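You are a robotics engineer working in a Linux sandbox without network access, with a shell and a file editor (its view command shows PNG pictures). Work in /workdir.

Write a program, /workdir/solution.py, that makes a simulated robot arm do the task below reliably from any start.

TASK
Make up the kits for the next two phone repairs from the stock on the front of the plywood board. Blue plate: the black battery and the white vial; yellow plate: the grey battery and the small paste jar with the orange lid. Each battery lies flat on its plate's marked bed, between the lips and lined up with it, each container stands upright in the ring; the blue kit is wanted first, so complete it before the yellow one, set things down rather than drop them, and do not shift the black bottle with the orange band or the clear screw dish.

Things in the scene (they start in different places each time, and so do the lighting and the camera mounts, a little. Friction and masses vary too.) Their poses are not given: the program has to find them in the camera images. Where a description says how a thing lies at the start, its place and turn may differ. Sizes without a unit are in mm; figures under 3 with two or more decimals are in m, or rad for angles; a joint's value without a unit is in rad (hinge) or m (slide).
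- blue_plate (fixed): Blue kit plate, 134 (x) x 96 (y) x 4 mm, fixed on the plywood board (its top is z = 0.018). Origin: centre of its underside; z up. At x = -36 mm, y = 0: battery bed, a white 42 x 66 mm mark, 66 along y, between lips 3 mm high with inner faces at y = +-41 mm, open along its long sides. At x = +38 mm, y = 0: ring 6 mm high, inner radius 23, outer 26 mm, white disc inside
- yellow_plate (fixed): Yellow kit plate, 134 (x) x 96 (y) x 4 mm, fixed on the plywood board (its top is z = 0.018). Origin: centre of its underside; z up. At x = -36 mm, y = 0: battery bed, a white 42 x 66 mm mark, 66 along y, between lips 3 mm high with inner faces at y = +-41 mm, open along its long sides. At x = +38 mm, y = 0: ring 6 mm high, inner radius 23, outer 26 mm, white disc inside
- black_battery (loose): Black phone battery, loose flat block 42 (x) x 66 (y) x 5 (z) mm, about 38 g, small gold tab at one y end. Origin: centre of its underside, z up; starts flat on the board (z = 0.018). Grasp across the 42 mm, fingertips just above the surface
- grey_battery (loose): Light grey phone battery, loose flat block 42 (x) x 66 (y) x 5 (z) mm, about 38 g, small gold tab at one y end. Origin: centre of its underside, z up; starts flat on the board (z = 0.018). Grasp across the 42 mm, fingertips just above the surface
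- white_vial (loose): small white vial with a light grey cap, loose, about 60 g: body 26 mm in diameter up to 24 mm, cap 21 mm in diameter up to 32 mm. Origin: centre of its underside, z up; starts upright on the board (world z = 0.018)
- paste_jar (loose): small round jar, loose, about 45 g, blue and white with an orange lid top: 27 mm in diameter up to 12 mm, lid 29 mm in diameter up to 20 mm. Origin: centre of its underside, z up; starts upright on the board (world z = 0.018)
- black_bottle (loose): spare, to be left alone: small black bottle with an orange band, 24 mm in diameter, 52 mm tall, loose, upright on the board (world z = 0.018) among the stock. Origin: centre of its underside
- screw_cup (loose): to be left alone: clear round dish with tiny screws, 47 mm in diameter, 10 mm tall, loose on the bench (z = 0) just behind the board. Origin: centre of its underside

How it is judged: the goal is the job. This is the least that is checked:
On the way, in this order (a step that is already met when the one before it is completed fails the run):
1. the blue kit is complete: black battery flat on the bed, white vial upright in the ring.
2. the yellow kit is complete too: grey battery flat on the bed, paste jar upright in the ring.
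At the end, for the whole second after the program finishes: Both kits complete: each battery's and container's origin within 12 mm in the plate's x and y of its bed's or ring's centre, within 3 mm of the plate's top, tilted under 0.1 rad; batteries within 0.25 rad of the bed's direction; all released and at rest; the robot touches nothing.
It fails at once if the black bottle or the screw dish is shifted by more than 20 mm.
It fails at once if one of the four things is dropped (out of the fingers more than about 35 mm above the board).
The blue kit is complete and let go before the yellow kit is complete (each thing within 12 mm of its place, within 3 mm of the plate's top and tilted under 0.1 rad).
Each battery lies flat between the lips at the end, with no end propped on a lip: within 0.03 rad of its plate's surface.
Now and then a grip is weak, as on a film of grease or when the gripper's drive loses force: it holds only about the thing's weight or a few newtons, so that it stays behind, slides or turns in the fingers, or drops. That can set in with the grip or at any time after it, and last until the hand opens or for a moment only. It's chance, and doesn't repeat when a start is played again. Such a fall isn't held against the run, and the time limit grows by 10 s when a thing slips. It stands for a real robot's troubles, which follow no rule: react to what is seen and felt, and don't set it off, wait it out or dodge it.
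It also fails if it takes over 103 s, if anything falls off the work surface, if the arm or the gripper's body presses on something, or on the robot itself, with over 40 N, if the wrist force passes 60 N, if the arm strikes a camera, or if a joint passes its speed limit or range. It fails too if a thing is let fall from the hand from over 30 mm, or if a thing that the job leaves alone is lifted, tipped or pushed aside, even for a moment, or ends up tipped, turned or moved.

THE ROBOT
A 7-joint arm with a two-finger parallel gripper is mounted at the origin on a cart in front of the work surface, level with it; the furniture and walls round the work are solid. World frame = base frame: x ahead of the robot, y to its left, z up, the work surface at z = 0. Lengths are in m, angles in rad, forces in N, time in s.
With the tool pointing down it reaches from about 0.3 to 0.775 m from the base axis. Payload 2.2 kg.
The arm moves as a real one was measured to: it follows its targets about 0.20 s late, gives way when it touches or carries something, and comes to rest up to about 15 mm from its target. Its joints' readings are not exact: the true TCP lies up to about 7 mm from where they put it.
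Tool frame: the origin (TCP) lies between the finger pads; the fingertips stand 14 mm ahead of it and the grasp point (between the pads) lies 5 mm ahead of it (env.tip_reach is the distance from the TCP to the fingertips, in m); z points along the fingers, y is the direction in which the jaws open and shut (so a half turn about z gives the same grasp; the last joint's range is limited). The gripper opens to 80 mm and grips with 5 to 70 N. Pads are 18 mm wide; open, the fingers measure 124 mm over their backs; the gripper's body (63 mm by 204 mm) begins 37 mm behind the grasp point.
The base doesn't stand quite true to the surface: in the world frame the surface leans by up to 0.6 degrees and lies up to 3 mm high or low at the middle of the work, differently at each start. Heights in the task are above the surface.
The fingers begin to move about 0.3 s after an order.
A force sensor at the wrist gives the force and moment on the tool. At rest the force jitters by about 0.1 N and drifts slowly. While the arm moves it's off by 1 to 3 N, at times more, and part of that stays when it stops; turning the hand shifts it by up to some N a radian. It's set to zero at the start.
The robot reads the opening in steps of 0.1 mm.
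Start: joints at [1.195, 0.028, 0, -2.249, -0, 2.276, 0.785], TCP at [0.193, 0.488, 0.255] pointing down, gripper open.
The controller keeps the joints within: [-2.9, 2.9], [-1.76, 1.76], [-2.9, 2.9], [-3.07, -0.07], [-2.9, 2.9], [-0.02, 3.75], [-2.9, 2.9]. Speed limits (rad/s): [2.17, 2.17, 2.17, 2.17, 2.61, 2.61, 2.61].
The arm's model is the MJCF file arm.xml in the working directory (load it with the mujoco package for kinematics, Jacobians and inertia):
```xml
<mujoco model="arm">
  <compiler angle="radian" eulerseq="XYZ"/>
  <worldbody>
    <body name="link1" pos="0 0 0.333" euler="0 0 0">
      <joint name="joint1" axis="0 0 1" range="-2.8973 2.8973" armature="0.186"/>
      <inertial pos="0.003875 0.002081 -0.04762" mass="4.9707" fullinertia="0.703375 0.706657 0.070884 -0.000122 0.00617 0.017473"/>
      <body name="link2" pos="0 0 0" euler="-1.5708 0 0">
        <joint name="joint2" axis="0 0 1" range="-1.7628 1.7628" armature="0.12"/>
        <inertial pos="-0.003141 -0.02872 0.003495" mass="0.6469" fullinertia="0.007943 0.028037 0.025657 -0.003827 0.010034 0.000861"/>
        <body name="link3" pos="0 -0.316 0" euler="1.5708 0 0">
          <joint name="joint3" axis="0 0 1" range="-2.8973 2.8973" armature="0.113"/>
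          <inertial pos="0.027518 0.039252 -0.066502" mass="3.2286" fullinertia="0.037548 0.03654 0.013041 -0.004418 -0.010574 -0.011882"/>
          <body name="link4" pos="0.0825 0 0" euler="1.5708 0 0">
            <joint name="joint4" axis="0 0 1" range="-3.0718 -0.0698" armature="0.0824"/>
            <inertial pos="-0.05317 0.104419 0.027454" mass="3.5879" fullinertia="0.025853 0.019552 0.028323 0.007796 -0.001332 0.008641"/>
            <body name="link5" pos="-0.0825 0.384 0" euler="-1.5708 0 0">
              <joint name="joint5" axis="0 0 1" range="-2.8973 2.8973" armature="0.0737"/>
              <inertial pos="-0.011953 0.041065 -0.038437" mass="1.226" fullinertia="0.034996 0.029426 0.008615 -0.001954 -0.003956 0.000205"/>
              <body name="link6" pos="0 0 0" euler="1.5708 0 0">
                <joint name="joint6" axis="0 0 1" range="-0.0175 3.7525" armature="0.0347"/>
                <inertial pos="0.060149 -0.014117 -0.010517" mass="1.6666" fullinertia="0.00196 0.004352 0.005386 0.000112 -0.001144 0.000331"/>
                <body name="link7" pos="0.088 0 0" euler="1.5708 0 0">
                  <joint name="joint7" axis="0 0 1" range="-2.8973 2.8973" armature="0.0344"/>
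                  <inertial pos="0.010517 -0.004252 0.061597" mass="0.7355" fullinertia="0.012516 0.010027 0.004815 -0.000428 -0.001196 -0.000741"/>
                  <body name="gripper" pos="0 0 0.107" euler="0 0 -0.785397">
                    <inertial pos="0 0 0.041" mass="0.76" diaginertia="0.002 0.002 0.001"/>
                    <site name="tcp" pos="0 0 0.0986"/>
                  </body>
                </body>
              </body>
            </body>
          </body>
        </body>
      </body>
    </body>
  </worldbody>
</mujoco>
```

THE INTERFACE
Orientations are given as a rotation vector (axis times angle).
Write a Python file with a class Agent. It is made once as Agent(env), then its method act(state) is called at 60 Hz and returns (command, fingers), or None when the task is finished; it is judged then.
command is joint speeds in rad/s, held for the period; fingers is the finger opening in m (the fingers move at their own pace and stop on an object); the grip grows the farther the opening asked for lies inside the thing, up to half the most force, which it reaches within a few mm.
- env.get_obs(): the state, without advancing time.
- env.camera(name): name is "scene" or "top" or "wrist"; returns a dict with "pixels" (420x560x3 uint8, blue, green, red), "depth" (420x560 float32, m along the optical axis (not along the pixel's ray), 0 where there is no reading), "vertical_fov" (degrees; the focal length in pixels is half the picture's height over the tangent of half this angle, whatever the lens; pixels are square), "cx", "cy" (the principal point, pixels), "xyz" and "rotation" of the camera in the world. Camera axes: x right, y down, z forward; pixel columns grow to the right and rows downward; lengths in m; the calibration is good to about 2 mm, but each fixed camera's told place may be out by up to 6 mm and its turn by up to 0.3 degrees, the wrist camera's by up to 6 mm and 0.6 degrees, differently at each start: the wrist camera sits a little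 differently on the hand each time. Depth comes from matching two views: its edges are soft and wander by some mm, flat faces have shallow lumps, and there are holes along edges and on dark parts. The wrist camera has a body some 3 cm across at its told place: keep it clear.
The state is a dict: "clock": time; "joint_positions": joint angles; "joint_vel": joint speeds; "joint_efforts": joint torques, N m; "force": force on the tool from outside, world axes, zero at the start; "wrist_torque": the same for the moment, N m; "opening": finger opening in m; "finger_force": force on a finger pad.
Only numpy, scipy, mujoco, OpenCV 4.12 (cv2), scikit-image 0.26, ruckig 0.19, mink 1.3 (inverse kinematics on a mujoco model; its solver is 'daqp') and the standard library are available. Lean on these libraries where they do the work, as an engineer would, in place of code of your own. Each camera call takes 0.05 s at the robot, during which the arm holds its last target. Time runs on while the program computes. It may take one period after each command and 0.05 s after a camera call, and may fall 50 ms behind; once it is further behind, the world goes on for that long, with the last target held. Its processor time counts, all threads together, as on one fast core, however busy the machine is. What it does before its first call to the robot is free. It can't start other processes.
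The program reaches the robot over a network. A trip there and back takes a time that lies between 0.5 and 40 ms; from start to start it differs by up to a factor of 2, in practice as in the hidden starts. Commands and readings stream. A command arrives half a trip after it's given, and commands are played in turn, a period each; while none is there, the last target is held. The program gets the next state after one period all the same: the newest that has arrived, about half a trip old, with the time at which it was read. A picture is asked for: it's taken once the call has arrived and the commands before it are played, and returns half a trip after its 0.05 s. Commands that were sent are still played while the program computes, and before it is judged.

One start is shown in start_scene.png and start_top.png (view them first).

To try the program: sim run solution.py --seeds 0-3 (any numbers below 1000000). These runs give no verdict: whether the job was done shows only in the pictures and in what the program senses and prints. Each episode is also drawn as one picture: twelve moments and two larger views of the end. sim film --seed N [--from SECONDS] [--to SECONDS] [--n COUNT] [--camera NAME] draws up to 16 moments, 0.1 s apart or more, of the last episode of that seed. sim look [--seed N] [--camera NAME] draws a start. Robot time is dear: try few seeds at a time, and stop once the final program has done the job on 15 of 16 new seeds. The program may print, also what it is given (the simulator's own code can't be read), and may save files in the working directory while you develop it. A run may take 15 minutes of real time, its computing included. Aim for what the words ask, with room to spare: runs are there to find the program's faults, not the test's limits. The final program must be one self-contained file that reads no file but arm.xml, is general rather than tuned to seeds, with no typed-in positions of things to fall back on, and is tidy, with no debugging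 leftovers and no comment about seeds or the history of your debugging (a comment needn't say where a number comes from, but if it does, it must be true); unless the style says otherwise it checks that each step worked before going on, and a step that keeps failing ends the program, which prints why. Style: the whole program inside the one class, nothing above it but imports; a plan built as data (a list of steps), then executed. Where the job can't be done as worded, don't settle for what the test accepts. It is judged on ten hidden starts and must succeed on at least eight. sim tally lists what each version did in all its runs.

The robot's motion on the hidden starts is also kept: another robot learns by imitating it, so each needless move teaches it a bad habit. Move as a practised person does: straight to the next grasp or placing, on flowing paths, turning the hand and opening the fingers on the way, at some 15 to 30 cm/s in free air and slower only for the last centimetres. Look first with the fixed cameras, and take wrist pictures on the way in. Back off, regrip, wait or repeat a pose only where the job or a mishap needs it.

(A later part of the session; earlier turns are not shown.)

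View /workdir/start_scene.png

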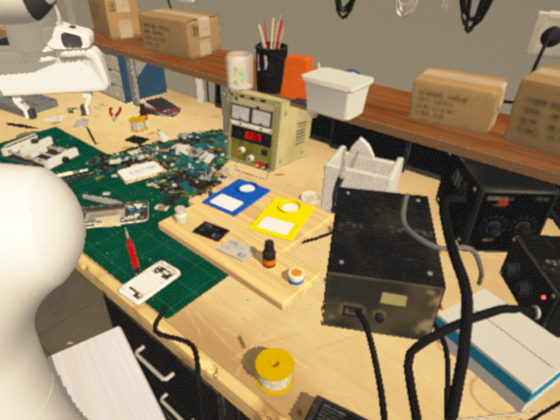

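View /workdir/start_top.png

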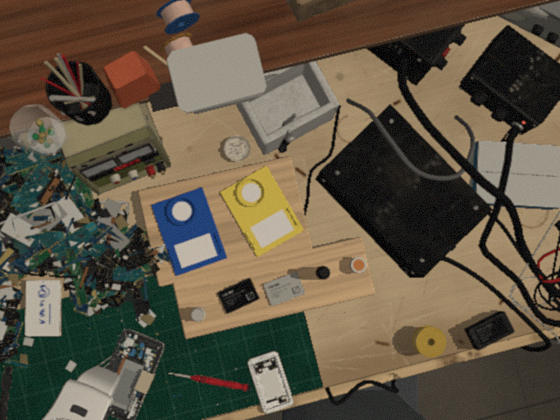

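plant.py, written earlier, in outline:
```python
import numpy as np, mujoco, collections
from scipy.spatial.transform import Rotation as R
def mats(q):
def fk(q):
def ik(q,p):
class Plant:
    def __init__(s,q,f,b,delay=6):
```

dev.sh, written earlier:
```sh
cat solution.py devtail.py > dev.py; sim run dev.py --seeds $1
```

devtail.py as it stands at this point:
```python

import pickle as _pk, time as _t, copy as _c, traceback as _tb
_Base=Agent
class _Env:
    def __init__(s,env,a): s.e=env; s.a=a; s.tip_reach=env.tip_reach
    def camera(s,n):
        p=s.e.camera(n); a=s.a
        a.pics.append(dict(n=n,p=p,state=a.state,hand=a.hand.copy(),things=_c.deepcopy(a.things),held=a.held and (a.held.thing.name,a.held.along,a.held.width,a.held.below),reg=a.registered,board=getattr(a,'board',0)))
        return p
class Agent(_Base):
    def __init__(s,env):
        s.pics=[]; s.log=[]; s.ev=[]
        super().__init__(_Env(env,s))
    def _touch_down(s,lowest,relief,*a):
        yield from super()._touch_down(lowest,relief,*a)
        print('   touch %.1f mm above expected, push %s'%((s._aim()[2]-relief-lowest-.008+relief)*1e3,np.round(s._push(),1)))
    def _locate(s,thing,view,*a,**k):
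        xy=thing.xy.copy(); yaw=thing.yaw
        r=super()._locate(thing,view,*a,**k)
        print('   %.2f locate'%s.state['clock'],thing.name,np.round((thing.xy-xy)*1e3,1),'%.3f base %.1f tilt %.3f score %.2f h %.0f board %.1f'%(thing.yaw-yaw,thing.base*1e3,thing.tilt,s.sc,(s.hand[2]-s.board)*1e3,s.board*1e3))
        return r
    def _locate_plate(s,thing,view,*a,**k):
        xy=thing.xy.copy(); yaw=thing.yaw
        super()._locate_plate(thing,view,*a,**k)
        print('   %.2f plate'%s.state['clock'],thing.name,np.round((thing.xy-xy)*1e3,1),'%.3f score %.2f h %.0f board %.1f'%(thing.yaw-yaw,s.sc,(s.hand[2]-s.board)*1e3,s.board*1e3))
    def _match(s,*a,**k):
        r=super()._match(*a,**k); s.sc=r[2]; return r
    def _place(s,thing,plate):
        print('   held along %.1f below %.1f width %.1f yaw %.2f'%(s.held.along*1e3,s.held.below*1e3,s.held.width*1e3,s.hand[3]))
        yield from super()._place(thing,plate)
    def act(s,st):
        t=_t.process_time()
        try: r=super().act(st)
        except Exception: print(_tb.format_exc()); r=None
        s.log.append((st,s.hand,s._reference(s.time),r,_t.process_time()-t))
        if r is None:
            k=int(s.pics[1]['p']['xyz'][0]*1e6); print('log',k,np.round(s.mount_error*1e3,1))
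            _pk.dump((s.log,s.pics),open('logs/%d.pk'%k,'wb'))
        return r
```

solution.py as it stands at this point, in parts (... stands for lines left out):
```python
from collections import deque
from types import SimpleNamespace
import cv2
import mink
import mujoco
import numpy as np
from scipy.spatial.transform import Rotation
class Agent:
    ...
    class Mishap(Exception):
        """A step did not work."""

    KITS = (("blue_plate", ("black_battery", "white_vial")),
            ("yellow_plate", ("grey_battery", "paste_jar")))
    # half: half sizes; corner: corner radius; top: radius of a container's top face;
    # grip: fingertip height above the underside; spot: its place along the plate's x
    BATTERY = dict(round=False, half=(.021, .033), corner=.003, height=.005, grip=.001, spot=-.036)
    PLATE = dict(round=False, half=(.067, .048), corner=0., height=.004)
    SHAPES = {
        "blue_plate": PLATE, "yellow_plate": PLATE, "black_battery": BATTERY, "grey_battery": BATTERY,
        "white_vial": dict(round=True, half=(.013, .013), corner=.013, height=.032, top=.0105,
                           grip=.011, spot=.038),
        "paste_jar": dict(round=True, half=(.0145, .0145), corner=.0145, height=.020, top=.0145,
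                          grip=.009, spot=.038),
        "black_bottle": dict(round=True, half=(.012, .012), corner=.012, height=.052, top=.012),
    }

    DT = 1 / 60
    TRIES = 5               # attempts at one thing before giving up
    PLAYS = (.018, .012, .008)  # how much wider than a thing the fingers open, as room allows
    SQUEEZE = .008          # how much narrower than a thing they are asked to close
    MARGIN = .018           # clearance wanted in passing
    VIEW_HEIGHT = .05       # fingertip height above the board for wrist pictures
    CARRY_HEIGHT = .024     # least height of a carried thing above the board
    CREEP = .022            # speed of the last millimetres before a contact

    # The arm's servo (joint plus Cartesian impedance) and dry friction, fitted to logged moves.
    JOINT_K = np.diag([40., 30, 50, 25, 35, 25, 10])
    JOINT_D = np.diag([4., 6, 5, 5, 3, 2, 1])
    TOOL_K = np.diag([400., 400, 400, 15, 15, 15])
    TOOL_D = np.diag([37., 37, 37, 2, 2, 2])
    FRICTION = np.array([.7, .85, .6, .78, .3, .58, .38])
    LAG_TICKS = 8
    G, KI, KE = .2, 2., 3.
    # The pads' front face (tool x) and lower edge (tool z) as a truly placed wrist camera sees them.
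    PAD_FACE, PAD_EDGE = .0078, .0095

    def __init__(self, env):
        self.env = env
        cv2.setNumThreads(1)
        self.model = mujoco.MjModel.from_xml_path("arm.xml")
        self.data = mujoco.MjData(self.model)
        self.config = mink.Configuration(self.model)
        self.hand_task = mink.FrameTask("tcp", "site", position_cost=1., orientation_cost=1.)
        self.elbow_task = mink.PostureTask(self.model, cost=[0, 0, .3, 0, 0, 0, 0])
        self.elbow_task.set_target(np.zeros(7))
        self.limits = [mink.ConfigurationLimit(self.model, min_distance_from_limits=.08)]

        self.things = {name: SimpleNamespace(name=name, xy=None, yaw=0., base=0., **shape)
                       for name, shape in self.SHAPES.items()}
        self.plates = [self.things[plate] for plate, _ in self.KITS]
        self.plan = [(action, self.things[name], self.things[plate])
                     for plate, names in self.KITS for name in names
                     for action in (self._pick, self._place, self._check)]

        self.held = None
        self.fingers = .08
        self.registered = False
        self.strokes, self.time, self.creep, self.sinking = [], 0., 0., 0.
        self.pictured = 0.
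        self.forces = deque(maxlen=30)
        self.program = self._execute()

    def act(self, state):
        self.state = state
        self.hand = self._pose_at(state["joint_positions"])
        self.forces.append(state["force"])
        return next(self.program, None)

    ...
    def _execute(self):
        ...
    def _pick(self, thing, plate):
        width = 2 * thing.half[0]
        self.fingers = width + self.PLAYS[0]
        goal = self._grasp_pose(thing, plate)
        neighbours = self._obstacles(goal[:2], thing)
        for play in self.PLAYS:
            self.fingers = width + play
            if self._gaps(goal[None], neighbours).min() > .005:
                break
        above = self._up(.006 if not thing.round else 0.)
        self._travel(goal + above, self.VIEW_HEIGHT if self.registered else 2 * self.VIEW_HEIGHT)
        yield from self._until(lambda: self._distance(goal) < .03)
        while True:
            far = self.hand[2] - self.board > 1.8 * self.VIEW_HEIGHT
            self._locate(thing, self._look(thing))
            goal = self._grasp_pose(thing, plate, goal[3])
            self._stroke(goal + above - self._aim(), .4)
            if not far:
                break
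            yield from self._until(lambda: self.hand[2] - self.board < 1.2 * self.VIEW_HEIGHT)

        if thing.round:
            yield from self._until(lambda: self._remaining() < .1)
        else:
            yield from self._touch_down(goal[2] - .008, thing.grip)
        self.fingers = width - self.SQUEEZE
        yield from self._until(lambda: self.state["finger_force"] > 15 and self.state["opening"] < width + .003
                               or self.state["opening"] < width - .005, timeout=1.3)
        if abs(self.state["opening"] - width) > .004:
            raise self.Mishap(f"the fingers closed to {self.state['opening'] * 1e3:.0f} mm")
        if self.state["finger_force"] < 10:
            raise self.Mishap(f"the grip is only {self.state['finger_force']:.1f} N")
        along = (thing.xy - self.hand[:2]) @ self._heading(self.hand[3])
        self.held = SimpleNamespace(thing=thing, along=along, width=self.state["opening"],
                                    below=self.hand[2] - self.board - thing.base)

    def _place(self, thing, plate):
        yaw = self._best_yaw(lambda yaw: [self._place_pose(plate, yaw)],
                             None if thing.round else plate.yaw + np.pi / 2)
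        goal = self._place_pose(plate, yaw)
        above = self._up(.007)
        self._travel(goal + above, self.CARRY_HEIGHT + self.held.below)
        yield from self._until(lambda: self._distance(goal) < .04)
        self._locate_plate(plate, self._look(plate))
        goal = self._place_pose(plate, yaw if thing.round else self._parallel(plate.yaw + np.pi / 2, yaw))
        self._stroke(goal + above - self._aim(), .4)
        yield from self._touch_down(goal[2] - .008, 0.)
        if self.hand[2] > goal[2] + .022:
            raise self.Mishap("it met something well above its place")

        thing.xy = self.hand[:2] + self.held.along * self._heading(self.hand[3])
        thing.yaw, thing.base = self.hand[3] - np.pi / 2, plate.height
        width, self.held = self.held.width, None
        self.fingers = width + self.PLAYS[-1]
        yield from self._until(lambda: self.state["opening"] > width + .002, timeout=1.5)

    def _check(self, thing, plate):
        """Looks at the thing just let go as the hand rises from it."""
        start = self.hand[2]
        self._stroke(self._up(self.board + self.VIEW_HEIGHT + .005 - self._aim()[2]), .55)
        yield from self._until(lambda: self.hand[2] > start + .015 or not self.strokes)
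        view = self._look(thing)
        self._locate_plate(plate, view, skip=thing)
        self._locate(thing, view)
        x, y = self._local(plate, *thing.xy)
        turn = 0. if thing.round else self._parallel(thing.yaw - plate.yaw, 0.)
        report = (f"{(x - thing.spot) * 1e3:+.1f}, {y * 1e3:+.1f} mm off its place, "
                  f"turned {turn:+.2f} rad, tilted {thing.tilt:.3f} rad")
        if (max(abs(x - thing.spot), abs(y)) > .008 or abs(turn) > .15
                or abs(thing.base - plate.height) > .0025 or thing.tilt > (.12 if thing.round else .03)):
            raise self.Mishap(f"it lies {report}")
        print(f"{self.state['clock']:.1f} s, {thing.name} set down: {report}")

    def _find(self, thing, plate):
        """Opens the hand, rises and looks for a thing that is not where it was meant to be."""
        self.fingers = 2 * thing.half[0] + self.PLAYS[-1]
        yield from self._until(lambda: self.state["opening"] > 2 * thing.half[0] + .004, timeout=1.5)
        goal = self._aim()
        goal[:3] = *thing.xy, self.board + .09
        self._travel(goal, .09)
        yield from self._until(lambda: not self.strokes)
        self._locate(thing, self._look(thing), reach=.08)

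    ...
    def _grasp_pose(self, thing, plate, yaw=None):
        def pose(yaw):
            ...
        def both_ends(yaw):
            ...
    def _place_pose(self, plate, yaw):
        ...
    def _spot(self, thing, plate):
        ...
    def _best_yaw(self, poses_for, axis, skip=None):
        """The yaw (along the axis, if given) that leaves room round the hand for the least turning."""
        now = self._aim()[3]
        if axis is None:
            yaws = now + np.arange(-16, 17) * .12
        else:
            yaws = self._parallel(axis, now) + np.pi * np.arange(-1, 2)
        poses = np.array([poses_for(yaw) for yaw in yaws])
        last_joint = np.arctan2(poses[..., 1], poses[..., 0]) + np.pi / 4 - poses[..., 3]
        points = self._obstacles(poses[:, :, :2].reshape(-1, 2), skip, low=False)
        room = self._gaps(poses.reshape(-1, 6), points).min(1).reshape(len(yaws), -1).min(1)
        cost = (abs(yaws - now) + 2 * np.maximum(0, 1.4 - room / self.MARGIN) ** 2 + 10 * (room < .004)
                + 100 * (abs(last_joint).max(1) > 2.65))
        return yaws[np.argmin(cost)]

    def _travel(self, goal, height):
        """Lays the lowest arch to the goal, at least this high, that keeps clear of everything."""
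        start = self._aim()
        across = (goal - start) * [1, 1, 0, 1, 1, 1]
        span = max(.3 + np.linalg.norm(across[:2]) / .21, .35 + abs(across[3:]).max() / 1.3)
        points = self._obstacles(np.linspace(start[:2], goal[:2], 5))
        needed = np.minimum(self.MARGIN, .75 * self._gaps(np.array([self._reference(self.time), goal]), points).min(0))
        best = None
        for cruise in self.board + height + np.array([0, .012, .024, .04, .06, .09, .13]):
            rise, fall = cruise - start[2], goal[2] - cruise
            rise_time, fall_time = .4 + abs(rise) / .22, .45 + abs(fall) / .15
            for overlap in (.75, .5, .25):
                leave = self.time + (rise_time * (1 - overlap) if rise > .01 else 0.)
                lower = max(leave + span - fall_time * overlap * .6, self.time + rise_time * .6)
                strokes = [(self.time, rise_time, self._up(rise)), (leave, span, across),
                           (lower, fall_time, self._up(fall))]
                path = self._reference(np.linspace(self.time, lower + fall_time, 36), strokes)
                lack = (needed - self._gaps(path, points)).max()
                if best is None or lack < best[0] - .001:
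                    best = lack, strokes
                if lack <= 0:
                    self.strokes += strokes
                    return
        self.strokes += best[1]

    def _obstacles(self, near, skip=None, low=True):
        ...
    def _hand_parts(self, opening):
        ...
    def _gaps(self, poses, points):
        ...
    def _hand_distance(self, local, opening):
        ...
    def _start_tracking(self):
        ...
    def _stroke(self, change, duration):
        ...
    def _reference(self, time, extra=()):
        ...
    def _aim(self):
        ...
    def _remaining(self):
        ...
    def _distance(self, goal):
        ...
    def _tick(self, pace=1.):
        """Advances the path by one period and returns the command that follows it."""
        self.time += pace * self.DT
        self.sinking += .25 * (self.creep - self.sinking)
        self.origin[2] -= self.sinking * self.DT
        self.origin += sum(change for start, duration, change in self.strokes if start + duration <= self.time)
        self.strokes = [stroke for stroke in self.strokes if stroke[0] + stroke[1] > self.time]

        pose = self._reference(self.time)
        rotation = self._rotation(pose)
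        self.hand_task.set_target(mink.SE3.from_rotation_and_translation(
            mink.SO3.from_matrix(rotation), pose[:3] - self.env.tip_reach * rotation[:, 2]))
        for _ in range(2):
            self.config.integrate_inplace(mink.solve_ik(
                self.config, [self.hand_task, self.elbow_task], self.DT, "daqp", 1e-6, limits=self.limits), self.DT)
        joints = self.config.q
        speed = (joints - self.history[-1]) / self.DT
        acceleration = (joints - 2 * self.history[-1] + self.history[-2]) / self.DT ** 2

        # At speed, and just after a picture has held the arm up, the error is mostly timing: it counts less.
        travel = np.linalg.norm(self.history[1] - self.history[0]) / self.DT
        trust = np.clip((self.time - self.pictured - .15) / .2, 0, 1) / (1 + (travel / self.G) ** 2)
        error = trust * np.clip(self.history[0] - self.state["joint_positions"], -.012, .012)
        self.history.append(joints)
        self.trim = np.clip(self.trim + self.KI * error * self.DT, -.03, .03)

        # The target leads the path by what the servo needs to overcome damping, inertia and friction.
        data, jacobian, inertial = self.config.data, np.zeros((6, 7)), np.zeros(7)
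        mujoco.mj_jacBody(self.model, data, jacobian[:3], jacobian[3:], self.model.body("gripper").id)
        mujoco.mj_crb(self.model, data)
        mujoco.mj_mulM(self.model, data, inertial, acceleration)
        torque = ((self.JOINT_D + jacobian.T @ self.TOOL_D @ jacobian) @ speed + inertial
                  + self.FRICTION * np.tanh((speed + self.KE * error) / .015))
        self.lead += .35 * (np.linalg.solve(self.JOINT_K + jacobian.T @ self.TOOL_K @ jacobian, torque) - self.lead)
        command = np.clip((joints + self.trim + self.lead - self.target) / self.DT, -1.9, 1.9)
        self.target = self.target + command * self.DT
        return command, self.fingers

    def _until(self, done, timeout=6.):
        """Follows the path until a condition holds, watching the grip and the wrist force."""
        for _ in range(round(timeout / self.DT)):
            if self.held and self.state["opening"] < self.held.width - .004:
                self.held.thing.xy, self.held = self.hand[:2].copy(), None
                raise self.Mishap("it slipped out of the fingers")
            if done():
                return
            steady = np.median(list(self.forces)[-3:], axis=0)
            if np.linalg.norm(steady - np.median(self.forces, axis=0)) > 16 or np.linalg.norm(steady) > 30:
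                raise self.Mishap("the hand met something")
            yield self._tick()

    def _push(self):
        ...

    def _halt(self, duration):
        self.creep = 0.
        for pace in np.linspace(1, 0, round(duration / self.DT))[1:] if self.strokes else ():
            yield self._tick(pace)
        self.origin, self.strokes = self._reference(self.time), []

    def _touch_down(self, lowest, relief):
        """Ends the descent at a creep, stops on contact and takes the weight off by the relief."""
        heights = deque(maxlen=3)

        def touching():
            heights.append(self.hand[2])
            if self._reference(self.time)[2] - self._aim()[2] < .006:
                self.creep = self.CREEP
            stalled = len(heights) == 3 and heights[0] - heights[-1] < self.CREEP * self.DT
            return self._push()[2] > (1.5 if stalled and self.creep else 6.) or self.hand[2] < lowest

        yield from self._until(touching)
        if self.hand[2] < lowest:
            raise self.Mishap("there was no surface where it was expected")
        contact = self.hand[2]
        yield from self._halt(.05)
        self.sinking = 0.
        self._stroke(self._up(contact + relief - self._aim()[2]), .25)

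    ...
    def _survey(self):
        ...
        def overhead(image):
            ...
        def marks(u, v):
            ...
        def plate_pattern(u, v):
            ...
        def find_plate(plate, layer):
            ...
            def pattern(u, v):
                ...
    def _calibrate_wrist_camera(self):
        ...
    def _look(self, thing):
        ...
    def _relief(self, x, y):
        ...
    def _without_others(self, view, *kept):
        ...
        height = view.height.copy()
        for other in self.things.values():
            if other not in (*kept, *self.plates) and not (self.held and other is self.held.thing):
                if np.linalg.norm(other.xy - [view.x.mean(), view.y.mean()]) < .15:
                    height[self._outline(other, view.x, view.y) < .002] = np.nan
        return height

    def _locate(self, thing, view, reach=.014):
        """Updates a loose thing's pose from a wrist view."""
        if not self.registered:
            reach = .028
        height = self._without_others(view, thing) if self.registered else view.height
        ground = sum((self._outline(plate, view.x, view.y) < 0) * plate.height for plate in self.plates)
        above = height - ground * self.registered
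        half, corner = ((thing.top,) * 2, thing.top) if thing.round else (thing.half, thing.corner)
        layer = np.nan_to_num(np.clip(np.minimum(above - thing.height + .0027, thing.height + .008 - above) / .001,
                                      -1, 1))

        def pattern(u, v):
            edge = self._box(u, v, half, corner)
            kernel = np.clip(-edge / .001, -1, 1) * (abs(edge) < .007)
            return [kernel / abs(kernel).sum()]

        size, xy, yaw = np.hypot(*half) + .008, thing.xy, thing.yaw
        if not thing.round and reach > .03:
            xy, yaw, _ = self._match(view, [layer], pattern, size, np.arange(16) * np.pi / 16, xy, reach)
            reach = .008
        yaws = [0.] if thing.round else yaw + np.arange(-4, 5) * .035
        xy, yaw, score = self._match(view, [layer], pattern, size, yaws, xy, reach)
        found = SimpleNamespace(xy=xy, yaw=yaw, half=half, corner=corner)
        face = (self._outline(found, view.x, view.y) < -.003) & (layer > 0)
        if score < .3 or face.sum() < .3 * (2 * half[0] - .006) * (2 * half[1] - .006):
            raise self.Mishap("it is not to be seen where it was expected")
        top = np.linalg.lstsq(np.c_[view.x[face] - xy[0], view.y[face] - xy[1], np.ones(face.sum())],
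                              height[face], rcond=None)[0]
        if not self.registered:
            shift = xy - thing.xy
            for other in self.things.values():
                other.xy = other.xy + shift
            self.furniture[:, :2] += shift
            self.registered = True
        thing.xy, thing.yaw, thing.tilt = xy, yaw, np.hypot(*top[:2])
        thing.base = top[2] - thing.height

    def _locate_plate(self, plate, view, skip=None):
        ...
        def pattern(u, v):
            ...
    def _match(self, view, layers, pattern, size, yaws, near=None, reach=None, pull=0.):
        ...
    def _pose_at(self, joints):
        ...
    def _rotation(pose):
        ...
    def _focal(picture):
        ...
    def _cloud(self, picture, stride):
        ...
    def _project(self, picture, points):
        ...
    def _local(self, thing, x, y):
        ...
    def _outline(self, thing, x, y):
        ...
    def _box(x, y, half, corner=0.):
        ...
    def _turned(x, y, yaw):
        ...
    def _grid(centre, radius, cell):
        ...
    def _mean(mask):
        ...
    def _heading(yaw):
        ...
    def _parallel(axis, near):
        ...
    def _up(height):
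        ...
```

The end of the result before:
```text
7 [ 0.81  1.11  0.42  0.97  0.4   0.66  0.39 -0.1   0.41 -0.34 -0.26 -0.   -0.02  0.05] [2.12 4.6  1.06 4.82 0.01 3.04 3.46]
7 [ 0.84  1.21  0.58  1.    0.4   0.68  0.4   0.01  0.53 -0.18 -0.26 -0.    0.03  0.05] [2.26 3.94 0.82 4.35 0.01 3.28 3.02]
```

```bash
cd /workdir; cat > tune4.py <<'E'
from plant import *
import solution,sys
from multiprocessing import Pool
class Env: tip_reach=.0136
def run(par,seed):
    rg=np.random.default_rng(seed)
    a=solution.Agent(Env()); a.G,a.KI,a.KE,a.LAG_TICKS,fr=par; a.FRICTION=np.array([.78,1.05,.55,.9,.3,.62,.38])*fr
    q=np.array([1.195,0.028,0,-2.249,0,2.276,.785])
    pl=Plant(q,np.array([.82,1.15,.55,1,.4,.66,.39])*rg.uniform(.88,1.12,7),np.array([0,.45,-.2,-.26,0.2,0,.05])*rg.uniform(.5,1.3,7),rg.integers(6,8))
    def obs(qq): a.state=dict(joint_positions=qq); a.hand=a._pose_at(qq)
    obs(q); a._start_tracking(); a.board=0.02; a._obstacles=lambda *x,**k:np.array([[2.,2,0]])
    def tick():
        a._tick(); qq=pl.q.copy(); pl.step(a.target); obs(qq)
    def pause():
        for i in range(5): pl.step(a.target)
        a.pictured=a.time; obs(pl.q.copy())
    out=[]
    for k in range(5):
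        g=np.array([rg.uniform(.35,.55),rg.uniform(.08,.38),.021,rg.uniform(1.7,2.3),0,0])
        a._travel(g,.05 if k else .1)
        while a._distance(g)>.03: tick()
        pause(); c=np.r_[rg.normal(0,.003,2),0,0,0,0]; g=g+c; a._stroke(c,.4)
        if k==0:
            while a.hand[2]>.08: tick()
            pause()
        while a.strokes: tick()
        E=[]
        for i in range(40): tick(); E.append(a.hand-g)
        E=np.array(E)*1e3
        out.append([np.hypot(*E[5,:2]),np.hypot(*E[30,:2]),E[5,2],E[12,2],E[30,2],E[:,2].min(),E[30,3],np.hypot(*E[30,4:])])
        a._stroke(a._up(.05),.55)
        while a.hand[2]<.036: tick()
        pause()
    return out
def f(par):
    o=np.concatenate([run(par,s) for s in range(4)]); return par,o.mean(0),o.std(0),abs(o).max(0)
P=[(.2,2,3,8,1),(.2,2,3,9,1),(.1,2,3,8,1),(.1,3,3,8,1),(.2,2,3,8,.85),(.1,2,5,8,1),(.05,3,4,8,1),(.1,1,4,8,1),(.4,1.5,3,8,1),(.05,2,6,8,.9),(.1,2,3,8,1.1),(.05,3,4,9,1)]
with Pool(4) as p:
    for r in p.map(f,P): print(r[0],'\n ',r[1],r[2],r[3])
E
OMP_NUM_THREADS=1 OPENBLAS_NUM_THREADS=1 python tune4.py
```

```text
(0.2, 2, 3, 8, 1) 
  [ 1.51  1.31 -1.38 -1.11 -0.05 -1.4  -0.15  2.94] [0.71 0.61 0.93 0.77 0.78 0.93 1.66 1.96] [3.65 2.48 2.79 2.26 1.32 2.8  3.04 6.44]
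(0.2, 2, 3, 9, 1) 
  [ 1.51  1.36 -1.3  -0.96  0.1  -1.32 -0.25  3.07] [0.74 0.72 0.95 0.75 0.77 0.95 1.79 2.08] [3.53 2.74 2.81 2.15 1.18 2.82 2.95 7.14]
(0.1, 2, 3, 8, 1) 
  [ 1.52  1.32 -1.19 -1.05 -0.07 -1.2  -0.26  3.33] [0.69 0.52 0.93 0.84 0.8  0.92 1.85 1.92] [3.67 2.31 2.8  2.49 1.53 2.81 3.63 7.08]
(0.1, 3, 3, 8, 1) 
  [ 1.79  1.13 -1.29 -1.11  0.29 -1.31 -0.37  2.92] [1.02 0.61 1.01 0.92 0.85 1.   2.1  1.87] [4.31 2.45 3.23 2.66 1.41 3.24 5.37 6.74]
(0.2, 2, 3, 8, 0.85) 
  [ 1.49  1.27 -0.91 -0.77 -0.19 -0.93 -0.29  3.24] [0.77 0.33 1.18 1.11 0.68 1.18 3.19 1.64] [3.46 2.09 2.71 2.23 1.54 2.79 5.61 6.88]
(0.1, 2, 5, 8, 1) 
  [ 1.47  1.08 -1.47 -1.22  0.18 -1.49 -0.17  2.53] [0.61 0.55 0.9  0.75 0.85 0.9  1.53 1.62] [3.16 2.22 3.14 2.63 1.35 3.15 2.52 6.23]
(0.05, 3, 4, 8, 1) 
  [ 1.72  1.02 -1.32 -1.23  0.31 -1.33 -0.26  2.74] [0.94 0.6  0.82 0.78 0.86 0.82 2.16 1.73] [3.91 2.51 2.65 2.51 1.52 2.66 4.79 7.11]
(0.1, 1, 4, 8, 1) 
  [ 1.1   0.97 -1.6  -1.41 -0.39 -1.61 -0.4   2.08] [0.59 0.34 0.93 0.72 0.69 0.93 2.21 1.1 ] [2.67 1.46 3.66 3.13 1.67 3.66 4.83 3.76]
(0.4, 1.5, 3, 8, 1) 
  [ 1.26  1.3  -1.64 -1.29 -0.11 -1.67 -0.16  2.55] [0.62 0.58 1.05 0.8  0.62 1.05 2.47 1.91] [3.12 2.63 3.19 2.36 1.32 3.31 4.41 6.95]
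(0.05, 2, 6, 8, 0.9) 
  [ 1.31  1.11 -1.07 -1.    0.04 -1.08 -0.3   2.91] [0.67 0.43 0.91 0.88 0.75 0.91 1.99 1.56] [2.71 1.98 2.62 2.5  1.31 2.62 4.82 6.5 ]
(0.1, 2, 3, 8, 1.1) 
  [ 1.6   1.28 -1.63 -1.39  0.18 -1.64 -0.14  2.86] [0.7  0.61 1.   0.84 0.92 1.   1.89 1.73] [3.62 2.53 3.61 3.04 1.65 3.61 4.28 6.64]
(0.05, 3, 4, 9, 1) 
  [ 1.74  1.03 -1.31 -1.23  0.29 -1.31 -0.27  2.81] [0.94 0.63 0.81 0.78 0.86 0.81 2.19 1.78] [3.89 2.6  2.66 2.56 1.53 2.66 5.04 7.32]
```

```bash
cd /workdir; cat > tune5.py <<'E'
from plant import *
import solution,sys,collections
from multiprocessing import Pool
class Env: tip_reach=.0136
def run(par,seed):
    rg=np.random.default_rng(seed)
    a=solution.Agent(Env()); a.G,a.KI,a.KE,a.LAG_TICKS,fr=(.1,1.5,4,8,.95); ab,gain,neg=par; a.FRICTION=np.array([.78,1.05,.55,.9,.3,.62,.38])*fr
    q=np.array([1.195,0.028,0,-2.249,0,2.276,.785])
    pl=Plant(q,np.array([.82,1.15,.55,1,.4,.66,.39])*rg.uniform(.88,1.12,7),np.array([0,.45,-.2,-.26,0.2,0,.05])*rg.uniform(.5,1.3,7),rg.integers(6,8))
    def obs(qq): a.state=dict(joint_positions=qq); a.hand=a._pose_at(qq)
    obs(q); a._start_tracking(); a.board=0.02; a._obstacles=lambda *x,**k:np.array([[2.,2,0]])
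    def tick():
        a._tick(); qq=pl.q.copy(); pl.step(a.target); obs(qq)
    def pause():
        for i in range(5): pl.step(a.target)
        a.pictured=a.time; obs(pl.q.copy())
    out=[]
    for k in range(5):
        g=np.array([rg.uniform(.35,.55),rg.uniform(.08,.38),.021,rg.uniform(1.7,2.3),0,0])
        a._travel(g+a._up(ab),.05 if k else .1)
        while a._distance(g)>.03: tick()
        pause(); c=np.r_[rg.normal(0,.003,2),0,0,0,0]; g=g+c; a._stroke(c,.4)
        if k==0:
            while a.hand[2]>.08: tick()
            pause()
        def steer():
            lead=a._pose_at(a.history[0])[2]-a._aim()[2]
            if a._remaining()<.2: a.creep=np.clip(gain*(a.hand[2]-lead-g[2]),-neg,.022)
        n=0
        while a.hand[2]-g[2]>.003 and n<200: steer(); tick(); n+=not a.strokes
        E=[]
        for i in range(40): steer(); tick(); E.append(a.hand-g)
        E=np.array(E)*1e3; a.creep=0
        out.append([n,np.hypot(*E[27,:2]),E[18,2],E[27,2],E[39,2],E[:,2].min()])
        a._stroke(a._up(.05),.55)
        while a.hand[2]<.036: tick()
        pause()
    return out
def f(par):
    o=np.concatenate([run(par,s) for s in range(4)]); return par,o.mean(0),o.std(0),abs(o).max(0)
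P=[(ab,g,n) for ab in (.003,.005) for g in (3,6) for n in (0,.01)]
with Pool(4) as p:
    for r in p.map(f,P): print(r[0],'\n ',r[1],r[2],r[3])
E
OMP_NUM_THREADS=1 OPENBLAS_NUM_THREADS=1 python tune5.py
```

```text
(0.003, 3, 0) 
  [0.75 1.05 0.56 1.15 1.26 0.11] [1.13 0.34 1.05 0.73 0.59 1.11] [3.   1.69 2.19 2.28 2.57 2.07]
(0.003, 3, 0.01) 
  [0.65 1.15 0.76 1.52 1.59 0.15] [0.96 0.36 1.02 0.74 0.77 1.18] [3.   1.73 2.55 2.97 3.11 2.04]
(0.003, 6, 0) 
  [ 0.75  1.04 -0.08  0.41  0.45 -0.64] [1.09 0.34 1.26 0.9  0.83 1.06] [3.   1.83 2.37 1.83 2.34 2.86]
(0.003, 6, 0.01) 
  [ 0.65  1.18  0.4   1.21  1.08 -0.67] [0.85 0.39 1.08 0.97 1.06 0.98] [2.   1.81 2.4  3.23 2.91 2.81]
(0.005, 3, 0) 
  [8.25 1.22 0.9  1.18 1.09 0.39] [10.01  0.43  0.89  1.    1.03  0.73] [27.    2.07  2.86  3.05  3.14  1.73]
(0.005, 3, 0.01) 
  [8.35 1.24 0.92 1.24 1.14 0.41] [10.17  0.44  0.87  1.01  1.05  0.72] [27.    2.08  2.87  3.01  3.1   1.73]
(0.005, 6, 0) 
  [ 5.35  1.22  0.22  0.49  0.39 -0.31] [5.67 0.42 0.87 0.83 1.   0.67] [17.    1.89  1.69  2.38  2.5   1.36]
(0.005, 6, 0.01) 
  [ 5.6   1.31  0.34  0.77  0.67 -0.21] [5.71 0.48 0.81 0.97 1.08 0.68] [17.    2.04  1.68  2.39  2.33  1.42]
```

```bash
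cd /workdir; python - <<'E'
s=open('tune5.py').read()
s=s.replace("        def steer():","        a.strokes.append((a.time+a._remaining()-neg,gain,a._up(-ab)))\n        def steer():\n            return")
s=s.replace("P=[(ab,g,n) for ab in (.003,.005) for g in (3,6) for n in (0,.01)]","P=[(ab,g,n) for ab in (.003,.005) for g,n in ((.5,.3),(.6,.25),(.6,.4),(.8,.45))]")
open('tune6.py','w').write(s)
E
OMP_NUM_THREADS=1 OPENBLAS_NUM_THREADS=1 python tune6.py
```

```text
(0.003, 0.5, 0.3) 
  [ 0.    0.8  -0.44 -0.21 -0.02 -0.46] [0.   0.45 1.12 0.82 0.67 1.14] [0.   1.84 2.61 1.71 1.71 2.65]
(0.003, 0.6, 0.25) 
  [0.   0.75 0.23 0.17 0.31 0.1 ] [0.   0.55 1.17 1.07 0.8  1.08] [0.   2.25 2.2  2.2  1.73 1.97]
(0.003, 0.6, 0.4) 
  [ 0.    0.88 -0.65 -0.31 -0.08 -0.7 ] [0.   0.39 1.06 0.7  0.59 1.11] [0.   1.77 2.73 1.47 1.44 2.88]
(0.003, 0.8, 0.45) 
  [ 0.    0.71 -0.31 -0.12  0.14 -0.33] [0.   0.45 1.2  0.92 0.71 1.22] [0.   1.71 2.56 2.01 2.   2.62]
(0.005, 0.5, 0.3) 
  [ 0.    0.81 -0.32 -0.19 -0.07 -0.33] [0.   0.55 0.94 0.77 0.68 0.95] [0.   2.21 2.   1.7  1.7  2.04]
(0.005, 0.6, 0.25) 
  [0.   0.82 0.44 0.42 0.43 0.4 ] [0.   0.61 0.55 0.59 0.58 0.57] [0.   2.1  1.58 1.58 1.48 1.48]
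(0.005, 0.6, 0.4) 
  [ 0.    0.85 -0.51 -0.26 -0.07 -0.55] [0.   0.44 1.05 0.73 0.62 1.08] [0.   1.96 2.49 1.57 1.57 2.59]
(0.005, 0.8, 0.45) 
  [ 0.    0.74  0.02  0.07  0.24 -0.02] [0.   0.57 1.13 1.   0.75 1.09] [0.   2.22 2.08 2.08 1.8  2.08]
```

```bash
cd /workdir; python - <<'E'
s=open('solution.py').read()
def rep(a,b):
    global s
    assert s.count(a)==1,(a,s.count(a))
    s=s.replace(a,b)
rep("    G, KI, KE = .2, 2., 3.\n","")
rep("travel / self.G","travel / .1"); rep("self.KI *","1.5 *"); rep("self.KE *","4 *")
rep("[.7, .85, .6, .78, .3, .58, .38]","[.74, 1., .52, .85, .3, .59, .36]")
rep("grip=.001,","grip=.0007,")
rep("SQUEEZE = .008","SQUEEZE = .010")
a=s.index("        above = self._up(.006 if not"); b=s.index("    def _place(self")
s=s[:a]+'''        above = self._up(.005)
        self._travel(goal + above, self.VIEW_HEIGHT if self.registered else 2 * self.VIEW_HEIGHT)
        self.strokes.append((self.time + self._remaining() - .25, .6, -above))
        yield from self._until(lambda: self._distance(goal) < .03)
        while self.time > self.pictured:
            self._locate(thing, self._look(thing))
            goal = self._grasp_pose(thing, plate, goal[3])
            self._stroke(goal - self._aim(), .4)
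            if self.hand[2] - self.board > 1.8 * self.VIEW_HEIGHT:
                yield from self._until(lambda: self.hand[2] - self.board < 1.2 * self.VIEW_HEIGHT)
        yield from self._until(lambda: self.hand[2] - goal[2] < .003 and self._distance(goal) < .004, timeout=3.)

        yield from self._close(width)
        if self.state["finger_force"] < self.FIRM:
            print(f"{self.state['clock']:.1f} s, {thing.name}: the grip is weak, gripping again")
            yield from self._open(width)
            yield from self._close(width)
        along = (thing.xy - self.hand[:2]) @ self._heading(self.hand[3])
        self.held = SimpleNamespace(thing=thing, along=along, width=self.state["opening"],
                                    below=self.hand[2] - self.board - thing.base)

    def _close(self, width):
        self.fingers = width - self.SQUEEZE
        yield from self._until(lambda: self.state["opening"] < width + .003, timeout=1.5)
        yield from self._until(lambda: self.state["finger_force"] > 2 * self.FIRM, timeout=.25)
        if abs(self.state["opening"] - width) > .003:
            raise self.Mishap(f"the fingers closed to {self.state['opening'] * 1e3:.0f} mm")

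    def _open(self, width):
        self.fingers = width + self.PLAYS[-1]
        yield from self._until(lambda: self.state["opening"] > width + .002, timeout=1.5)

'''+s[b:]
rep("    MARGIN = .018 ","    FIRM = 12.              # least pad force of a sound grip\n    MARGIN = .018 ")
rep("""        self._stroke(goal + above - self._aim(), .4)
        yield from self._touch_down(goal[2] - .008, 0.)
        if self.hand[2] > goal[2] + .022:""","""        if self.state["finger_force"] < self.FIRM or abs(self.state["opening"] - self.held.width) > .002:
            above = self._up(.018)      # it may have slid down in the fingers
        self._stroke(goal + above - self._aim(), .4)
        yield from self._touch_down(goal[2] - .006)
        if self.hand[2] > goal[2] + .025:""")
rep("""        width, self.held = self.held.width, None
        self.fingers = width + self.PLAYS[-1]
        yield from self._until(lambda: self.state["opening"] > width + .002, timeout=1.5)
""","""        self.held = None
        yield from self._open(2 * thing.half[0])
""")
rep("self.VIEW_HEIGHT + .005 - self._aim()","self.VIEW_HEIGHT - self._aim()")
rep("""        self.fingers = 2 * thing.half[0] + self.PLAYS[-1]
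        yield from self._until(lambda: self.state["opening"] > 2 * thing.half[0] + .004, timeout=1.5)
""","""        yield from self._open(2 * thing.half[0])
""")
rep("poses.reshape(-1, 6), points).min(1)","poses.reshape(-1, 6), points).min(1, initial=1.)")
rep("[0, .012, .024, .04, .06, .09, .13]","[0, .01, .02, .03, .04, .05, .07, .10, .14]")
rep("            rise, fall = cruise - start[2], goal[2] - cruise\n","""            if 0 < start[2] - cruise < .008:
                cruise = start[2]
            rise, fall = cruise - start[2], goal[2] - cruise
""")
rep("for overlap in (.75, .5, .25):","for overlap in (.55, .25) if self.held else (.75, .5, .25):")
rep("""            if self.held and self.state["opening"] < self.held.width - .004:
""","""            if self.held and (self.state["opening"] < self.fingers + .002 or max(self.pad_forces) < .02):
""")
rep("        self.forces = deque(maxlen=30)\n","        self.forces, self.pad_forces = deque(maxlen=30), deque(maxlen=10)\n")
rep("""        self.forces.append(state["force"])\n""","""        self.forces.append(state["force"])\n        self.pad_forces.append(state["finger_force"])\n""")
rep("def _touch_down(self, lowest, relief):","def _touch_down(self, lowest):")
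rep("stops on contact and takes the weight off by the relief.","stops on contact and eases the pressure.")
rep("contact + relief - self._aim()[2]), .25)","contact - .0008 - self._aim()[2]), .3)")
rep("view, reach=.014)","view, reach=.018)")
rep("CREEP = .022 ","CREEP = .020 ")
open('solution.py','w').write(s)
s=open('devtail.py').read()
a=s.index("    def _touch_down"); b=s.index("    def _locate(")
s=s[:a]+'''    def _touch_down(s,lowest):
        yield from super()._touch_down(lowest)
        print('   touch %.1f mm above expected, push %s ff %.1f'%((s.hand[2]-lowest-.006)*1e3,np.round(s._push(),1),s.state['finger_force']))
'''+s[b:]
s=s.replace("yaw %.2f'%(s.held.along*1e3,s.held.below*1e3,s.held.width*1e3,s.hand[3])","yaw %.2f F %.1f'%(s.held.along*1e3,s.held.below*1e3,s.held.width*1e3,s.hand[3],max(f[2] for f in s.forces))")
open('devtail.py','w').write(s)
E
sh dev.sh 4-7 | grep -v -e ' plate ' -e drawn
```

```text
seed 4: ran (23.91 s, 0.78 s of it while the program computed)
  peaks (forces smoothed over 0.04 s; joint_speed as a share of its limit): {'wrist_N': 3.62, 'joint_speed': 0.73}
  printed:
       2.03 locate black_battery [11.9 -1.3] 0.020 base -0.2 tilt 0.002 score 0.89 h 155 board 24.8
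       2.75 locate black_battery [-0.7 -1.2] -0.007 base -0.1 tilt 0.004 score 0.95 h 59 board 24.2
       held along -0.0 below 0.3 width 41.5 yaw 2.13 F 5.0
       touch -0.7 mm above expected, push [-0.4  0.1  1.6] ff 35.0
       6.71 locate black_battery [-0.1 -0. ] 0.000 base 3.9 tilt 0.002 score 0.97 h 20 board 23.6
    6.7 s, black_battery set down: +0.4, +0.5 mm off its place, turned -0.00 rad, tilted 0.002 rad
       7.47 locate white_vial [-0.8 -4.2] 0.000 base 0.3 tilt 0.024 score 0.82 h 46 board 23.7
       held along -0.2 below 10.7 width 25.3 yaw 1.58 F 0.6
       touch 0.3 mm above expected, push [-1.5  0.2  4.7] ff 35.0
       11.69 locate white_vial [ 0.3 -0.1] -0.862 base 4.3 tilt 0.008 score 0.84 h 31 board 23.5
    11.7 s, white_vial set down: -1.1, +0.4 mm off its place, turned +0.00 rad, tilted 0.008 rad
       12.82 locate grey_battery [-0.2 -3.1] 0.012 base -0.1 tilt 0.004 score 0.96 h 57 board 23.8
       held along 0.1 below 1.0 width 41.5 yaw 1.97 F 0.5
       touch -1.0 mm above expected, push [-0.4 -0.3  2. ] ff 35.0
       17.15 locate grey_battery [-0.2  0.4] 0.004 base 3.9 tilt 0.002 score 0.96 h 20 board 23.7
    17.1 s, grey_battery set down: -0.0, -0.5 mm off its place, turned +0.01 rad, tilted 0.002 rad
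       17.80 locate paste_jar [-1.2 -3. ] 0.000 base -0.5 tilt 0.029 score 0.77 h 46 board 23.8
       held along 0.0 below 9.1 width 27.6 yaw 1.97 F 0.7
       touch -0.7 mm above expected, push [-0.6 -0.5  3.7] ff 35.0
       22.25 locate paste_jar [ 0.5 -0.2] -1.608 base 3.7 tilt 0.012 score 0.86 h 29 board 23.4
    22.2 s, paste_jar set down: -1.0, -0.1 mm off its place, turned +0.00 rad, tilted 0.012 rad
    Both kits are complete.
    log 433517 [0.7 1.  3.9]
seed 5: ran (23.71 s, 0.23 s of it while the program computed)
  peaks (forces smoothed over 0.04 s; joint_speed as a share of its limit): {'wrist_N': 3.44, 'joint_speed': 0.63}
  printed:
       1.92 locate black_battery [ 7.7 -0.7] 0.013 base -0.1 tilt 0.004 score 0.93 h 97 board 20.2
       2.47 locate black_battery [-0.4 -0.9] 0.003 base -0.1 tilt 0.004 score 0.96 h 58 board 19.8
       held along -0.3 below 0.2 width 41.5 yaw 2.17 F 2.2
       touch -1.3 mm above expected, push [-3.4 -3.  15. ] ff 35.1
       6.49 locate black_battery [0.2 1.2] -0.001 base 3.9 tilt 0.001 score 0.97 h 20 board 21.2
    6.5 s, black_battery set down: -0.2, -0.7 mm off its place, turned -0.01 rad, tilted 0.001 rad
       7.11 locate white_vial [-2.   0.7] 0.000 base 0.2 tilt 0.015 score 0.87 h 47 board 20.9
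       held along -0.1 below 11.2 width 25.3 yaw 1.99 F 0.4
       touch 0.2 mm above expected, push [-0.2 -0.6  2.1] ff 35.0
       11.13 locate white_vial [0.2 0.1] 0.192 base 4.1 tilt 0.008 score 0.84 h 31 board 22.0
    11.1 s, white_vial set down: -0.0, -0.5 mm off its place, turned +0.00 rad, tilted 0.008 rad
       12.20 locate grey_battery [-1.1 -0.3] 0.004 base -0.1 tilt 0.001 score 0.97 h 60 board 20.1
       held along -0.2 below 1.5 width 41.4 yaw 1.91 F 0.2
       touch -1.7 mm above expected, push [-3.2 -1.2  9.8] ff 35.1
       16.21 locate grey_battery [0.4 0.1] -0.008 base 3.9 tilt 0.000 score 0.96 h 21 board 20.0
    16.2 s, grey_battery set down: -0.4, +1.3 mm off its place, turned -0.00 rad, tilted 0.000 rad
       17.23 locate paste_jar [-0. -3.] 0.000 base -0.4 tilt 0.008 score 0.77 h 69 board 18.5
       held along -1.0 below 9.1 width 27.6 yaw 1.93 F 0.5
       touch -0.5 mm above expected, push [-1.6 -0.7  8.6] ff 35.0
       22.08 locate paste_jar [1.2 0.1] -0.844 base 3.5 tilt 0.017 score 0.82 h 29 board 20.5
    22.1 s, paste_jar set down: +0.9, -0.7 mm off its place, turned +0.00 rad, tilted 0.017 rad
    Both kits are complete.
    log 400255 [3.9 2.3 2.1]
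seed 6: ran (24.63 s, 0.35 s of it while the program computed)
  peaks (forces smoothed over 0.04 s; joint_speed as a share of its limit): {'wrist_N': 5.61, 'joint_speed': 0.54}
  printed:
       2.11 locate black_battery [6.9 2.1] 0.000 base -0.1 tilt 0.006 score 0.92 h 159 board 23.2
       2.88 locate black_battery [-1.3 -0.9] 0.006 base -0.1 tilt 0.002 score 0.96 h 58 board 23.2
       held along 0.1 below 0.5 width 41.5 yaw 1.91 F 6.5
       touch -0.8 mm above expected, push [-1.7 -0.7  3.2] ff 35.0
       6.63 locate black_battery [-0.6  1.3] 0.004 base 3.9 tilt 0.001 score 0.81 h 20 board 22.8
    6.6 s, black_battery set down: -0.0, +0.5 mm off its place, turned +0.00 rad, tilted 0.001 rad
       7.30 locate white_vial [-1.3 -3.3] 0.000 base 0.5 tilt 0.005 score 0.80 h 47 board 22.6
       held along -0.7 below 10.8 width 25.3 yaw 1.90 F 0.5
       touch 0.6 mm above expected, push [-1.9  0.2  4.5] ff 35.0
       11.57 locate white_vial [ 0.  -0.1] -0.697 base 4.4 tilt 0.005 score 0.84 h 31 board 22.7
    11.6 s, white_vial set down: -0.7, +1.6 mm off its place, turned +0.00 rad, tilted 0.005 rad
       12.65 locate grey_battery [-0.2 -1.3] 0.002 base -0.1 tilt 0.001 score 0.96 h 58 board 23.1
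       held along 0.2 below 1.5 width 41.5 yaw 2.14 F 0.6
       touch -1.2 mm above expected, push [-2.9 -2.4 10.2] ff 35.0
       16.55 locate grey_battery [-0.7  1.5] 0.005 base 3.9 tilt 0.002 score 0.83 h 20 board 23.4
    16.6 s, grey_battery set down: +0.5, +0.5 mm off its place, turned -0.00 rad, tilted 0.002 rad
       17.95 locate paste_jar [-1.1 -2.8] 0.000 base -0.2 tilt 0.023 score 0.78 h 50 board 22.6
       held along -0.6 below 8.9 width 27.6 yaw 2.13 F 0.6
       touch -0.0 mm above expected, push [-1.1 -1.   5.5] ff 35.0
       23.05 locate paste_jar [ 0.7 -0.1] -1.637 base 3.7 tilt 0.016 score 0.85 h 29 board 23.1
    23.1 s, paste_jar set down: -0.8, -1.1 mm off its place, turned +0.00 rad, tilted 0.016 rad
    Both kits are complete.
    log 417632 [ 0.1  2.9 -4.7]
seed 7: ran (25.97 s, 0.44 s of it while the program computed)
  peaks (forces smoothed over 0.04 s; joint_speed as a share of its limit): {'wrist_N': 4.79, 'joint_speed': 0.62}
  printed:
       2.10 locate black_battery [ 5.4 -0.7] 0.011 base -0.1 tilt 0.003 score 0.93 h 96 board 21.3
       2.67 locate black_battery [-1.  -0.9] -0.008 base -0.1 tilt 0.002 score 0.96 h 58 board 21.1
       held along 0.1 below 0.7 width 41.4 yaw 2.06 F 6.3
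       touch -1.5 mm above expected, push [-1.6 -1.6  6.4] ff 35.1
       6.67 locate black_battery [-0.5  1. ] 0.001 base 3.9 tilt 0.000 score 0.88 h 22 board 23.2
    6.7 s, black_battery set down: -0.9, -0.9 mm off its place, turned -0.01 rad, tilted 0.000 rad
       8.21 locate white_vial [-0.4 -3.8] 0.000 base 0.5 tilt 0.037 score 0.81 h 71 board 20.6
       held along -0.6 below 11.3 width 25.2 yaw 2.22 F 0.7
       touch 1.8 mm above expected, push [-0.7 -0.6  1.8] ff 35.0
       13.32 locate white_vial [-0.1 -0.2] -1.490 base 4.4 tilt 0.023 score 0.82 h 32 board 24.2
    13.3 s, white_vial set down: -0.9, -0.9 mm off its place, turned +0.00 rad, tilted 0.023 rad
       14.53 locate grey_battery [-0.2 -0.4] 0.008 base -0.0 tilt 0.001 score 0.96 h 61 board 21.2
       held along -0.6 below 1.4 width 41.3 yaw 2.03 F 0.3
       touch -2.3 mm above expected, push [-3.7 -1.5 11.7] ff 35.1
       18.73 locate grey_battery [-0.3  0.5] 0.002 base 3.9 tilt 0.001 score 0.91 h 22 board 22.2
    18.7 s, grey_battery set down: -0.0, +1.7 mm off its place, turned -0.00 rad, tilted 0.001 rad
       19.77 locate paste_jar [-0.7 -0.2] 0.000 base -0.3 tilt 0.007 score 0.88 h 51 board 21.9
       held along 0.3 below 9.3 width 27.7 yaw 2.15 F 0.6
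       touch -0.0 mm above expected, push [-1.2  0.   3.4] ff 35.0
       24.34 locate paste_jar [ 1.1 -1. ] -1.066 base 3.7 tilt 0.012 score 0.87 h 30 board 23.0
    24.3 s, paste_jar set down: +0.7, +0.6 mm off its place, turned +0.00 rad, tilted 0.012 rad
    Both kits are complete.
    log 418378 [-0.3 -0.8 -1.3]
4 run
```

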